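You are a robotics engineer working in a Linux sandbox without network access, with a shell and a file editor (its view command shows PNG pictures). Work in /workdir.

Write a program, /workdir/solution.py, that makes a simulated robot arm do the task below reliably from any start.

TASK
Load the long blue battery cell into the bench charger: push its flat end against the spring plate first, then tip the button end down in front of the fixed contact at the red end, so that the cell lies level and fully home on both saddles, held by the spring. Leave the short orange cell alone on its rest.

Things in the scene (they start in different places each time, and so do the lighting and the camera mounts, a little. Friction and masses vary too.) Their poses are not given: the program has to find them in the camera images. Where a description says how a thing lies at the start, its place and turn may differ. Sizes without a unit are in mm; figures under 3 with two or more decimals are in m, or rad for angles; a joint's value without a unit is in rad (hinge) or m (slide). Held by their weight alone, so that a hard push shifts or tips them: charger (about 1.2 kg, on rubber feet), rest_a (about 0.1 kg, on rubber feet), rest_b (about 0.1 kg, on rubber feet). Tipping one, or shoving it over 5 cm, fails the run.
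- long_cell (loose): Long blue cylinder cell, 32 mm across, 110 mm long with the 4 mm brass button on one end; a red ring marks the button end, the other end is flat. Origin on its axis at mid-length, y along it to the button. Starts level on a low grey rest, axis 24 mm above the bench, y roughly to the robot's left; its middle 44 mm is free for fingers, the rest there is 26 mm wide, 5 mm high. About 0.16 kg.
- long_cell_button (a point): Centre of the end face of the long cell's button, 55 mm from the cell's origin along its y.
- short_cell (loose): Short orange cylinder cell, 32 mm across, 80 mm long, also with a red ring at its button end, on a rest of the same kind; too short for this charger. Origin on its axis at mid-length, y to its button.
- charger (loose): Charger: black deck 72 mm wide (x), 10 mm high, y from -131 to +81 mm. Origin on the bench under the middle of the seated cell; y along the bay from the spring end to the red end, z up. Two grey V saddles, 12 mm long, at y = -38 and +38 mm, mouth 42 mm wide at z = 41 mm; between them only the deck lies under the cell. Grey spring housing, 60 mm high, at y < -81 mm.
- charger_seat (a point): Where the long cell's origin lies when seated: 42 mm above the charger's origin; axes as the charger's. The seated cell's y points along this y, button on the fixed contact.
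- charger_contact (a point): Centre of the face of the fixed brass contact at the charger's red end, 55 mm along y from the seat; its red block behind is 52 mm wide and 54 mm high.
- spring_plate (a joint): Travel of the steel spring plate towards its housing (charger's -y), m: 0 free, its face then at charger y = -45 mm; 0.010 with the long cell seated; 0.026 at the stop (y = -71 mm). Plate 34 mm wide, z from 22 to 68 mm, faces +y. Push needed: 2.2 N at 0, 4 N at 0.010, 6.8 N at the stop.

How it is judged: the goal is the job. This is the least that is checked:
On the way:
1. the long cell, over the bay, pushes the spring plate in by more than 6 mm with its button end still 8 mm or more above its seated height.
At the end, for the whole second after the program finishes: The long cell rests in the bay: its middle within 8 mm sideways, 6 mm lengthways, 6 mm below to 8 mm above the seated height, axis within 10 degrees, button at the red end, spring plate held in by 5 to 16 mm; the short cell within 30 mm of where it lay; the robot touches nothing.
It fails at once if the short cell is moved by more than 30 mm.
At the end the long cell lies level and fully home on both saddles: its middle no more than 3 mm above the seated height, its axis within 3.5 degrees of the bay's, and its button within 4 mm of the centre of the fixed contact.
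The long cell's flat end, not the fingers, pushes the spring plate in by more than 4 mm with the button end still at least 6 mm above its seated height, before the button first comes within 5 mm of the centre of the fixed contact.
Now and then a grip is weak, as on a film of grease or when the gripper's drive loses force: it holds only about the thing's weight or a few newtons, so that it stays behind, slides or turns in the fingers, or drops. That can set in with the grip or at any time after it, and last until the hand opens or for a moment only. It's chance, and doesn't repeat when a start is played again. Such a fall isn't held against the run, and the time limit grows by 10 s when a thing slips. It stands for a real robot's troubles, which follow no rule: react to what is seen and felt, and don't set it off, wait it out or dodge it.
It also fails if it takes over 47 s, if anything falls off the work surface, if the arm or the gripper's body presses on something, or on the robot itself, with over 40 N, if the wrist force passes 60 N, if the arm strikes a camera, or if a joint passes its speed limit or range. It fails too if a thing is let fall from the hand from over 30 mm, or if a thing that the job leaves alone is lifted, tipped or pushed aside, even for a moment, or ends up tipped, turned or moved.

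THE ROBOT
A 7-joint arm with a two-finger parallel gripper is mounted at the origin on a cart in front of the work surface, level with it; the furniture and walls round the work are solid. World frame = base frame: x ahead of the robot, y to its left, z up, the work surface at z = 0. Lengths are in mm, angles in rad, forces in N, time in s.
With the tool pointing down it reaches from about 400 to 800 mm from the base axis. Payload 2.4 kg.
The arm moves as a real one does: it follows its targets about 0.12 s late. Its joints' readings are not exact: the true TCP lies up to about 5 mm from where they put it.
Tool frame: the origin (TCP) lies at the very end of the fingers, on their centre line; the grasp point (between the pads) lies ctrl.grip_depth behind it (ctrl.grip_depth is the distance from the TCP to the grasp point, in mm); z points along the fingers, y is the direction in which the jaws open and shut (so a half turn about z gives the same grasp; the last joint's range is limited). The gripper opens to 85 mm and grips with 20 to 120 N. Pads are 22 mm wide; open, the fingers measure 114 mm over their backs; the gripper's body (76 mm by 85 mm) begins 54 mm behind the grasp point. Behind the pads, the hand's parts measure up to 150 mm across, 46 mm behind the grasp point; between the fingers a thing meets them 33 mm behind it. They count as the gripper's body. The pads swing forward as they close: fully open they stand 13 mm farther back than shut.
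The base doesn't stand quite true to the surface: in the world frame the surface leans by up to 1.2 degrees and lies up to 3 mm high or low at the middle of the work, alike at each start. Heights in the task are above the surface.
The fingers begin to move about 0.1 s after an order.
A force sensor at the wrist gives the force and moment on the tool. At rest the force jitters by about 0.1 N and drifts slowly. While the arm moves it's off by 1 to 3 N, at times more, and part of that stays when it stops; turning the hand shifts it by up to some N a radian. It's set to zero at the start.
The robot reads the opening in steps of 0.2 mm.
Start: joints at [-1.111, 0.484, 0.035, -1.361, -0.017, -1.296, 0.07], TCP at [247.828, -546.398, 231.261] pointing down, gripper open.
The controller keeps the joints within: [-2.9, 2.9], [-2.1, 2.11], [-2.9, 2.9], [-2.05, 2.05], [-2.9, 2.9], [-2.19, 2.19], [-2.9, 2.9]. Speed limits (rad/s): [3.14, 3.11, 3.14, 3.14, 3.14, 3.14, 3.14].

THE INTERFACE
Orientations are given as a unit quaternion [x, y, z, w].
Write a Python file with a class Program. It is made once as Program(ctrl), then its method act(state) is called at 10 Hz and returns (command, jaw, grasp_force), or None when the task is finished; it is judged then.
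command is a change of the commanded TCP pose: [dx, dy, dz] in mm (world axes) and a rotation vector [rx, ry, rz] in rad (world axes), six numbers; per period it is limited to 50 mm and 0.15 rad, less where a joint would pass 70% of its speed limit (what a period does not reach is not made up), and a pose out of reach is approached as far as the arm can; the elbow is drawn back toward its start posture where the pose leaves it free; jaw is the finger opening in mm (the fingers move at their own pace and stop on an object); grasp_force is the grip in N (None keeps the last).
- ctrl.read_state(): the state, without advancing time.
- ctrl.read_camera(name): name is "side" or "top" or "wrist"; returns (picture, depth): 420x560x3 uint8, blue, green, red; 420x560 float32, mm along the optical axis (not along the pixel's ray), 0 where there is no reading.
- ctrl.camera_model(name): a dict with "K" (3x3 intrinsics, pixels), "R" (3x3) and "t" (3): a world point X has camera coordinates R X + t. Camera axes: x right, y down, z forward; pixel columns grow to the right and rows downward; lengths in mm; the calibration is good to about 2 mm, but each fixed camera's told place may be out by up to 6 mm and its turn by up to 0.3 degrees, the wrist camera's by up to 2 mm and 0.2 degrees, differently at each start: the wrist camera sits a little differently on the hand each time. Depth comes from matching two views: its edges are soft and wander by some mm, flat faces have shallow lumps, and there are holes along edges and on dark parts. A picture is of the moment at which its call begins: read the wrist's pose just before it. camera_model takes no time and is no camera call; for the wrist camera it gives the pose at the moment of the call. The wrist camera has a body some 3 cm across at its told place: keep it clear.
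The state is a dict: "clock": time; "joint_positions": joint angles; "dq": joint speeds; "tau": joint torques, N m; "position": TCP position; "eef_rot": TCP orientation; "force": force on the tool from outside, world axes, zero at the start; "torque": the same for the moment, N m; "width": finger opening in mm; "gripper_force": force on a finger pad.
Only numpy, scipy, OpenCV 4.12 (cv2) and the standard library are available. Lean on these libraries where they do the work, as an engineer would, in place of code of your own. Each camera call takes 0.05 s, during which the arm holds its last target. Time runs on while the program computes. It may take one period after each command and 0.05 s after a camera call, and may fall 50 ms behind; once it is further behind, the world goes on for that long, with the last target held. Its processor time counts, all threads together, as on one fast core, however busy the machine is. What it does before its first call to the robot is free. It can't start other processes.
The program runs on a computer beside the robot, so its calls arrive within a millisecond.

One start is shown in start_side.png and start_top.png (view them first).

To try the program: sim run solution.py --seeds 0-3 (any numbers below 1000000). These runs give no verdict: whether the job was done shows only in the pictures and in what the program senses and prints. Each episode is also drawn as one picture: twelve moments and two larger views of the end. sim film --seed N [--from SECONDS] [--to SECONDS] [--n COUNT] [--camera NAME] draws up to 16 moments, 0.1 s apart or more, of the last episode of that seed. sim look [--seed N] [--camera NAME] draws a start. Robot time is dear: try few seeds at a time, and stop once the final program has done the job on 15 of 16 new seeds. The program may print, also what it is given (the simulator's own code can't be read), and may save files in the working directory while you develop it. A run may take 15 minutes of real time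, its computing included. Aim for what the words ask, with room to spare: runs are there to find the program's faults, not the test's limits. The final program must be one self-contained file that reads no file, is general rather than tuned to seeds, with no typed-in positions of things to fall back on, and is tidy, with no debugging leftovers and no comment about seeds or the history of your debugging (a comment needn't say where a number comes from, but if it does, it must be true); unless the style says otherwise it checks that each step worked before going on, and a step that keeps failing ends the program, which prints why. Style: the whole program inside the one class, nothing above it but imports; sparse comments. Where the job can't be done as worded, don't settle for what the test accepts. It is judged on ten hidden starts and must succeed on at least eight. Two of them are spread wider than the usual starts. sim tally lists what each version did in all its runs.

View /workdir/start_side.png

View /workdir/start_top.png

```bash
cd /workdir; ls -la; sim --help; which sim python python3; python3 -c "import numpy,scipy,cv2;print(numpy.__version__,scipy.__version__,cv2.__version__)"; nproc
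```

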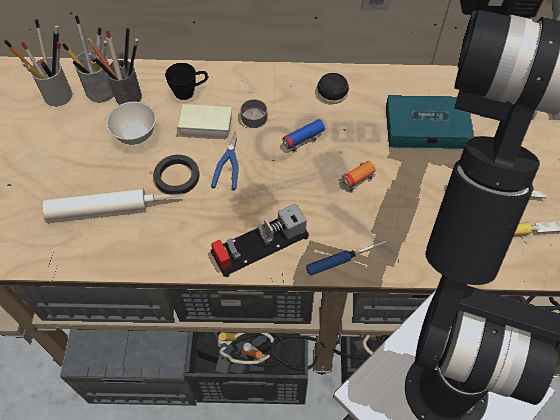

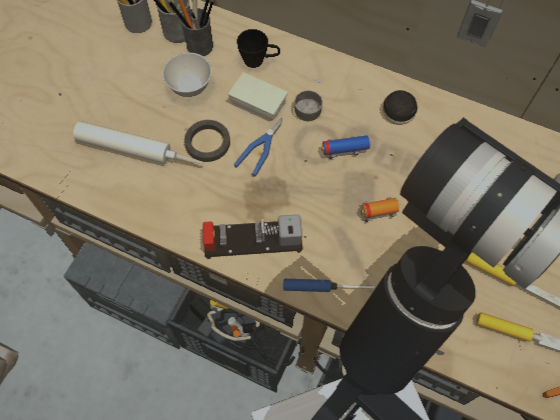

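```text
total 616
drwxr-xr-x  3 agent agent   4096 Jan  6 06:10 .
drwxr-xr-x 23 root  root    4096 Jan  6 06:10 ..
drwxr-xr-x  2 agent agent   4096 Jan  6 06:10 pics
-rw-r--r--  1 agent agent 326488 Jan  1  1970 start_side.png
-rw-r--r--  1 agent agent 287428 Jan  1  1970 start_top.png
usage: sim [-h] {run,look,film,tally} ...

positional arguments:
  {run,look,film,tally}

options:
  -h, --help            show this help message and exit
/bin/sim
/bin/python
/bin/python3
2.3.5 1.16.1 4.12.0
4
```

```bash
cd /workdir; for c in run look film tally; do sim $c --help; done; ls pics; for s in 1 2 3 4 5 6; do sim look --seed $s; done; ls pics
```

```text
usage: sim run [-h] [--seeds SEEDS] [--film] program

positional arguments:
  program

options:
  -h, --help     show this help message and exit
  --seeds SEEDS
  --film
usage: sim look [-h] [--seed SEED] [--camera CAMERA]

options:
  -h, --help       show this help message and exit
  --seed SEED
  --camera CAMERA
usage: sim film [-h] [--seed SEED] [--from START] [--to STOP] [--n N]
                [--camera CAMERA]

options:
  -h, --help       show this help message and exit
  --seed SEED
  --from START
  --to STOP
  --n N
  --camera CAMERA
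usage: sim tally [-h] [program]

positional arguments:
  program

options:
  -h, --help  show this help message and exit
picture: /workdir/pics/look_1.png
picture: /workdir/pics/look_2.png
picture: /workdir/pics/look_3.png
picture: /workdir/pics/look_4.png
picture: /workdir/pics/look_5.png
picture: /workdir/pics/look_6.png
look_1.png
look_2.png
look_3.png
look_4.png
look_5.png
look_6.png
```

```bash
cd /workdir; python3 -c "
import cv2,numpy as np
ims=[cv2.imread(f'pics/look_{i}.png') for i in range(1,7)]
print(ims[0].shape)
cv2.imwrite('m.png',np.vstack([np.hstack(ims[:3]),np.hstack(ims[3:])]))"
```

View /workdir/m.png

```text
(420, 560, 3)
```

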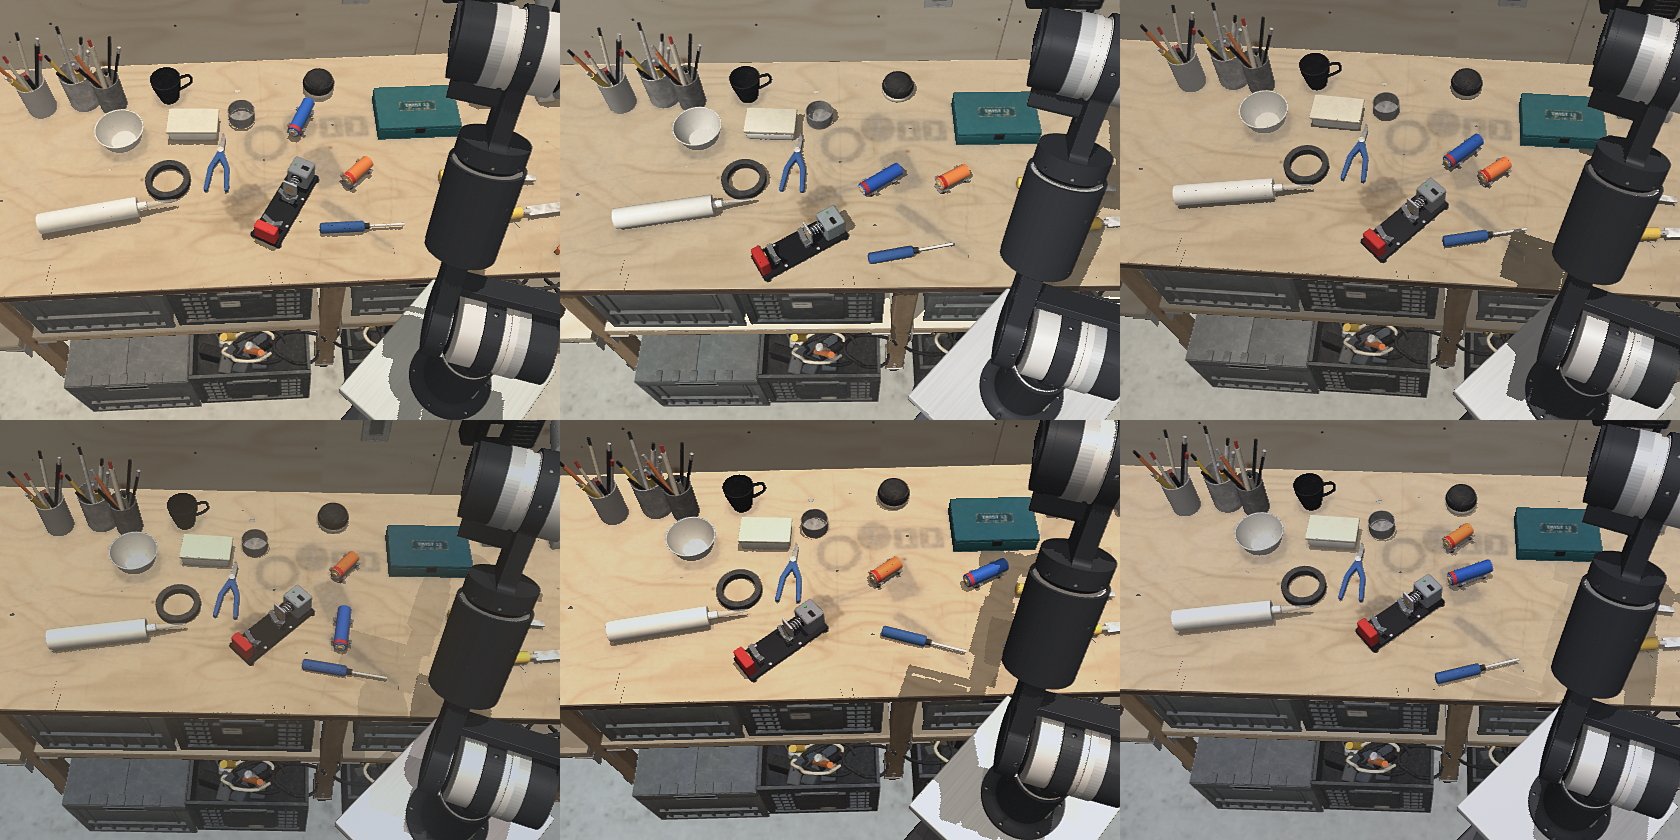

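```bash
cd /workdir; mkdir -p d; cat > probe0.py <<'E'
import numpy as np, pickle, os, time
class Program:
    def __init__(s, ctrl):
        s.c=ctrl
    def act(s, st):
        d={'st':st,'gd':s.c.grip_depth}
        for n in ('side','top','wrist'):
            d[n]=(s.c.camera_model(n),)+tuple(s.c.read_camera(n))
        k=len([f for f in os.listdir('/workdir/d') if f.startswith('p0_')])
        pickle.dump(d,open(f'/workdir/d/p0_{k}.pk','wb'))
        print(st,s.c.grip_depth,[a for a in dir(s.c) if a[0]!='_'])
        for n in ('side','top','wrist'): print(n,d[n][0])
        return None
E
sim run probe0.py --seeds 1-4; ls d pics
```

```text
seed 1: ran (1.45 s)
  peaks (forces smoothed over 0.04 s; joint_speed as a share of its limit): {'wrist_N': 0.03, 'joint_speed': 0.0}
  printed:
    {'clock': 0.0, 'joint_positions': array([-1.11127958,  0.48555296,  0.03538304, -1.36107577, -0.01699967,
           -1.29647017,  0.0700868 ]), 'dq': array([-0.00072161, -0.00019179,  0.0008426 ,  0.00126222,  0.0007235 ,
           -0.00014   ,  0.00019268]), 'tau': array([-2.29317560e-01, -3.56164452e+01, -1.73894451e+00,  1.64890031e+01,
           -6.29191586e-01, -5.78390791e-02,  3.57772960e-03]), 'position': array([ 247.88224773, -546.30869871,  230.59184219]), 'eef_rot': array([ 8.40593702e-01, -5.41665816e-01, -4.93129290e-04, -3.58086115e-04]), 'force': array([0., 0., 0.]), 'torque': array([ 0.00374854, -0.0085765 ,  0.00253744]), 'gripper_force': 0.0, 'width': 85.466} 18.700000000000003 ['IKError', 'camera_model', 'grip_depth', 'read_camera', 'read_state']
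    side {'K': array([[608.90569073,   0.        , 290.32251781],
           [  0.        , 608.90569073, 208.46276167],
           [  0.        ,   0.        ,   1.        ]]), 'R': array([[-0.74060397, -0.67189791, -0.00767858],
           [-0.56958679,  0.63381134, -0.52331069],
           [ 0.35647814, -0.38319236, -0.85210736]]), 't': array([ 310.20959289,  335.29347571, 1198.68577603])}
    top {'K': array([[627.2057785 ,   0.        , 280.94797408],
           [  0.        , 627.2057785 , 210.57300658],
           [  0.        ,   0.        ,   1.        ]]), 'R': array([[-0.44588705, -0.89504665, -0.00873109],
           [-0.80685758,  0.4061385 , -0.42898994],
           [ 0.38751204, -0.18423631, -0.90326707]]), 't': array([ 170.38744087,  414.31882167, 1166.14977243])}
    wrist {'K': array([[363.60369281,   0.        , 285.97467043],
           [  0.        , 363.60369281, 209.4602422 ],
           [  0.        ,   0.        ,   1.        ]]), 'R': array([[-9.10558749e-01, -4.13379488e-01, -4.03658703e-04],
           [-3.92789550e-01,  8.64899743e-01,  3.12513686e-01],
           [-1.28837623e-01,  2.84720624e-01, -9.49913171e-01]]), 't': array([ -3.67630852, 528.90473851, 567.40942323])}
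seed 2: ran (1.45 s)
  peaks (forces smoothed over 0.04 s; joint_speed as a share of its limit): {'wrist_N': 0.03, 'joint_speed': 0.0}
  printed:
    {'clock': 0.0, 'joint_positions': array([-1.1112373 ,  0.48555403,  0.03540324, -1.36104744, -0.01703384,
           -1.29644497,  0.07010774]), 'dq': array([ 4.86129634e-04,  1.34431504e-04,  4.49805567e-04, -4.11779732e-05,
            6.22565289e-04, -5.57190265e-04, -6.00619078e-05]), 'tau': array([-2.29918830e-01, -3.56200659e+01, -1.74483991e+00,  1.64842646e+01,
           -6.31624670e-01, -5.90863421e-02, -6.27131478e-04]), 'position': array([ 247.91638657, -546.3177717 ,  230.60288075]), 'eef_rot': array([ 8.40606724e-01, -5.41645638e-01, -4.75690155e-04, -3.35019520e-04]), 'force': array([0., 0., 0.]), 'torque': array([ 0.00094406,  0.00492521, -0.00268246]), 'gripper_force': 0.0, 'width': 85.466} 18.700000000000003 ['IKError', 'camera_model', 'grip_depth', 'read_camera', 'read_state']
    side {'K': array([[608.90569073,   0.        , 290.32251781],
           [  0.        , 608.90569073, 208.46276167],
           [  0.        ,   0.        ,   1.        ]]), 'R': array([[-0.70853945, -0.70538863, -0.01996787],
           [-0.59366642,  0.61113774, -0.52351777],
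           [ 0.3814866 , -0.35907874, -0.85178074]]), 't': array([ 340.36230418,  349.37039972, 1179.60536693])}
    top {'K': array([[627.2057785 ,   0.        , 280.94797408],
           [  0.        , 627.2057785 , 210.57300658],
           [  0.        ,   0.        ,   1.        ]]), 'R': array([[-0.41459105, -0.90992821, -0.01203829],
           [-0.81642159,  0.37776474, -0.43674889],
           [ 0.40195777, -0.17124386, -0.89950291]]), 't': array([ 166.60774999,  432.87124495, 1189.81674104])}
    wrist {'K': array([[363.60369281,   0.        , 285.97467043],
           [  0.        , 363.60369281, 209.4602422 ],
           [  0.        ,   0.        ,   1.        ]]), 'R': array([[-9.10558749e-01, -4.13379488e-01, -4.03658703e-04],
           [-3.92789550e-01,  8.64899743e-01,  3.12513686e-01],
           [-1.28837623e-01,  2.84720624e-01, -9.49913171e-01]]), 't': array([ -3.67851505, 528.90280725, 567.41119686])}
seed 3: ran (1.45 s)
  peaks (forces smoothed over 0.04 s; joint_speed as a share of its limit): {'wrist_N': 0.03, 'joint_speed': 0.0}
  printed:
    {'clock': 0.0, 'joint_positions': array([-1.11126777,  0.48554838,  0.03537187, -1.36105101, -0.01695739,
           -1.29648672,  0.07011764]), 'dq': array([ 5.93420149e-05,  2.95799017e-04, -2.01533172e-04,  1.49190265e-04,
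            2.26443385e-04, -1.25810882e-03, -1.66686159e-04]), 'tau': array([-2.25914115e-01, -3.56183814e+01, -1.74278052e+00,  1.64806623e+01,
           -6.31727221e-01, -5.67968439e-02,  4.40096772e-03]), 'position': array([ 247.89621055, -546.3059935 ,  230.60289986]), 'eef_rot': array([ 8.40582656e-01, -5.41682962e-01, -4.79132085e-04, -3.70463101e-04]), 'force': array([0., 0., 0.]), 'torque': array([-0.00249482, -0.00346825, -0.00530356]), 'gripper_force': 0.0, 'width': 85.466} 18.700000000000003 ['IKError', 'camera_model', 'grip_depth', 'read_camera', 'read_state']
    side {'K': array([[608.90569073,   0.        , 290.32251781],
           [  0.        , 608.90569073, 208.46276167],
           [  0.        ,   0.        ,   1.        ]]), 'R': array([[-0.66447795, -0.74716728,  0.0144955 ],
           [-0.64060378,  0.55950491, -0.52590974],
           [ 0.38483225, -0.3587413 , -0.85041685]]), 't': array([ 300.9784891 ,  360.16114132, 1182.71010307])}
    top {'K': array([[627.2057785 ,   0.        , 280.94797408],
           [  0.        , 627.2057785 , 210.57300658],
           [  0.        ,   0.        ,   1.        ]]), 'R': array([[-0.39979862, -0.91660224,  0.00118491],
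           [-0.82761622,  0.36042895, -0.43028173],
           [ 0.39397012, -0.17300669, -0.90269388]]), 't': array([ 157.73317739,  438.17802557, 1183.23272211])}
    wrist {'K': array([[363.60369281,   0.        , 285.97467043],
           [  0.        , 363.60369281, 209.4602422 ],
           [  0.        ,   0.        ,   1.        ]]), 'R': array([[-9.10558749e-01, -4.13379488e-01, -4.03658703e-04],
           [-3.92789550e-01,  8.64899743e-01,  3.12513686e-01],
           [-1.28837623e-01,  2.84720624e-01, -9.49913171e-01]]), 't': array([ -3.67621401, 528.90419188, 567.40861455])}
seed 4: ran (1.45 s)
  peaks (forces smoothed over 0.04 s; joint_speed as a share of its limit): {'wrist_N': 0.03, 'joint_speed': 0.0}
  printed:
    {'clock': 0.0, 'joint_positions': array([-1.11127218,  0.48555428,  0.03539437, -1.36102582, -0.01699311,
           -1.29648886,  0.07004947]), 'dq': array([-0.00025995, -0.0005199 , -0.00041554,  0.00074772,  0.00054003,
           -0.00092441, -0.00016881]), 'tau': array([-2.28503271e-01, -3.56232582e+01, -1.74422197e+00,  1.64849880e+01,
           -6.33521632e-01, -5.38934623e-02, -1.58269087e-03]), 'position': array([ 247.90087547, -546.31758985,  230.609789  ]), 'eef_rot': array([ 8.40607835e-01, -5.41643899e-01, -4.77178994e-04, -3.55829019e-04]), 'force': array([0., 0., 0.]), 'torque': array([ 0.00985092, -0.00707534,  0.01057876]), 'gripper_force': 0.0, 'width': 85.466} 18.700000000000003 ['IKError', 'camera_model', 'grip_depth', 'read_camera', 'read_state']
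    side {'K': array([[608.90569073,   0.        , 290.32251781],
           [  0.        , 608.90569073, 208.46276167],
           [  0.        ,   0.        ,   1.        ]]), 'R': array([[-0.69638838, -0.71760081,  0.00960718],
           [-0.60767161,  0.58248108, -0.53986203],
           [ 0.38180943, -0.38179166, -0.84169869]]), 't': array([ 303.83455342,  371.04921381, 1190.74283952])}
    top {'K': array([[627.2057785 ,   0.        , 280.94797408],
           [  0.        , 627.2057785 , 210.57300658],
           [  0.        ,   0.        ,   1.        ]]), 'R': array([[-0.42917066, -0.90317748, -0.00910976],
           [-0.80522647,  0.38715654, -0.44913266],
           [ 0.4091734 , -0.18541914, -0.89341864]]), 't': array([ 172.45105848,  443.99691248, 1150.8978032 ])}
    wrist {'K': array([[363.60369281,   0.        , 285.97467043],
           [  0.        , 363.60369281, 209.4602422 ],
           [  0.        ,   0.        ,   1.        ]]), 'R': array([[-9.10558749e-01, -4.13379488e-01, -4.03658703e-04],
           [-3.92789550e-01,  8.64899743e-01,  3.12513686e-01],
           [-1.28837623e-01,  2.84720624e-01, -9.49913171e-01]]), 't': array([ -3.67603003, 528.90534056, 567.4096133 ])}
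4 run
d:
p0_0.pk
p0_1.pk
p0_2.pk
p0_3.pk

pics:
look_1.png
look_2.png
look_3.png
look_4.png
look_5.png
look_6.png
```

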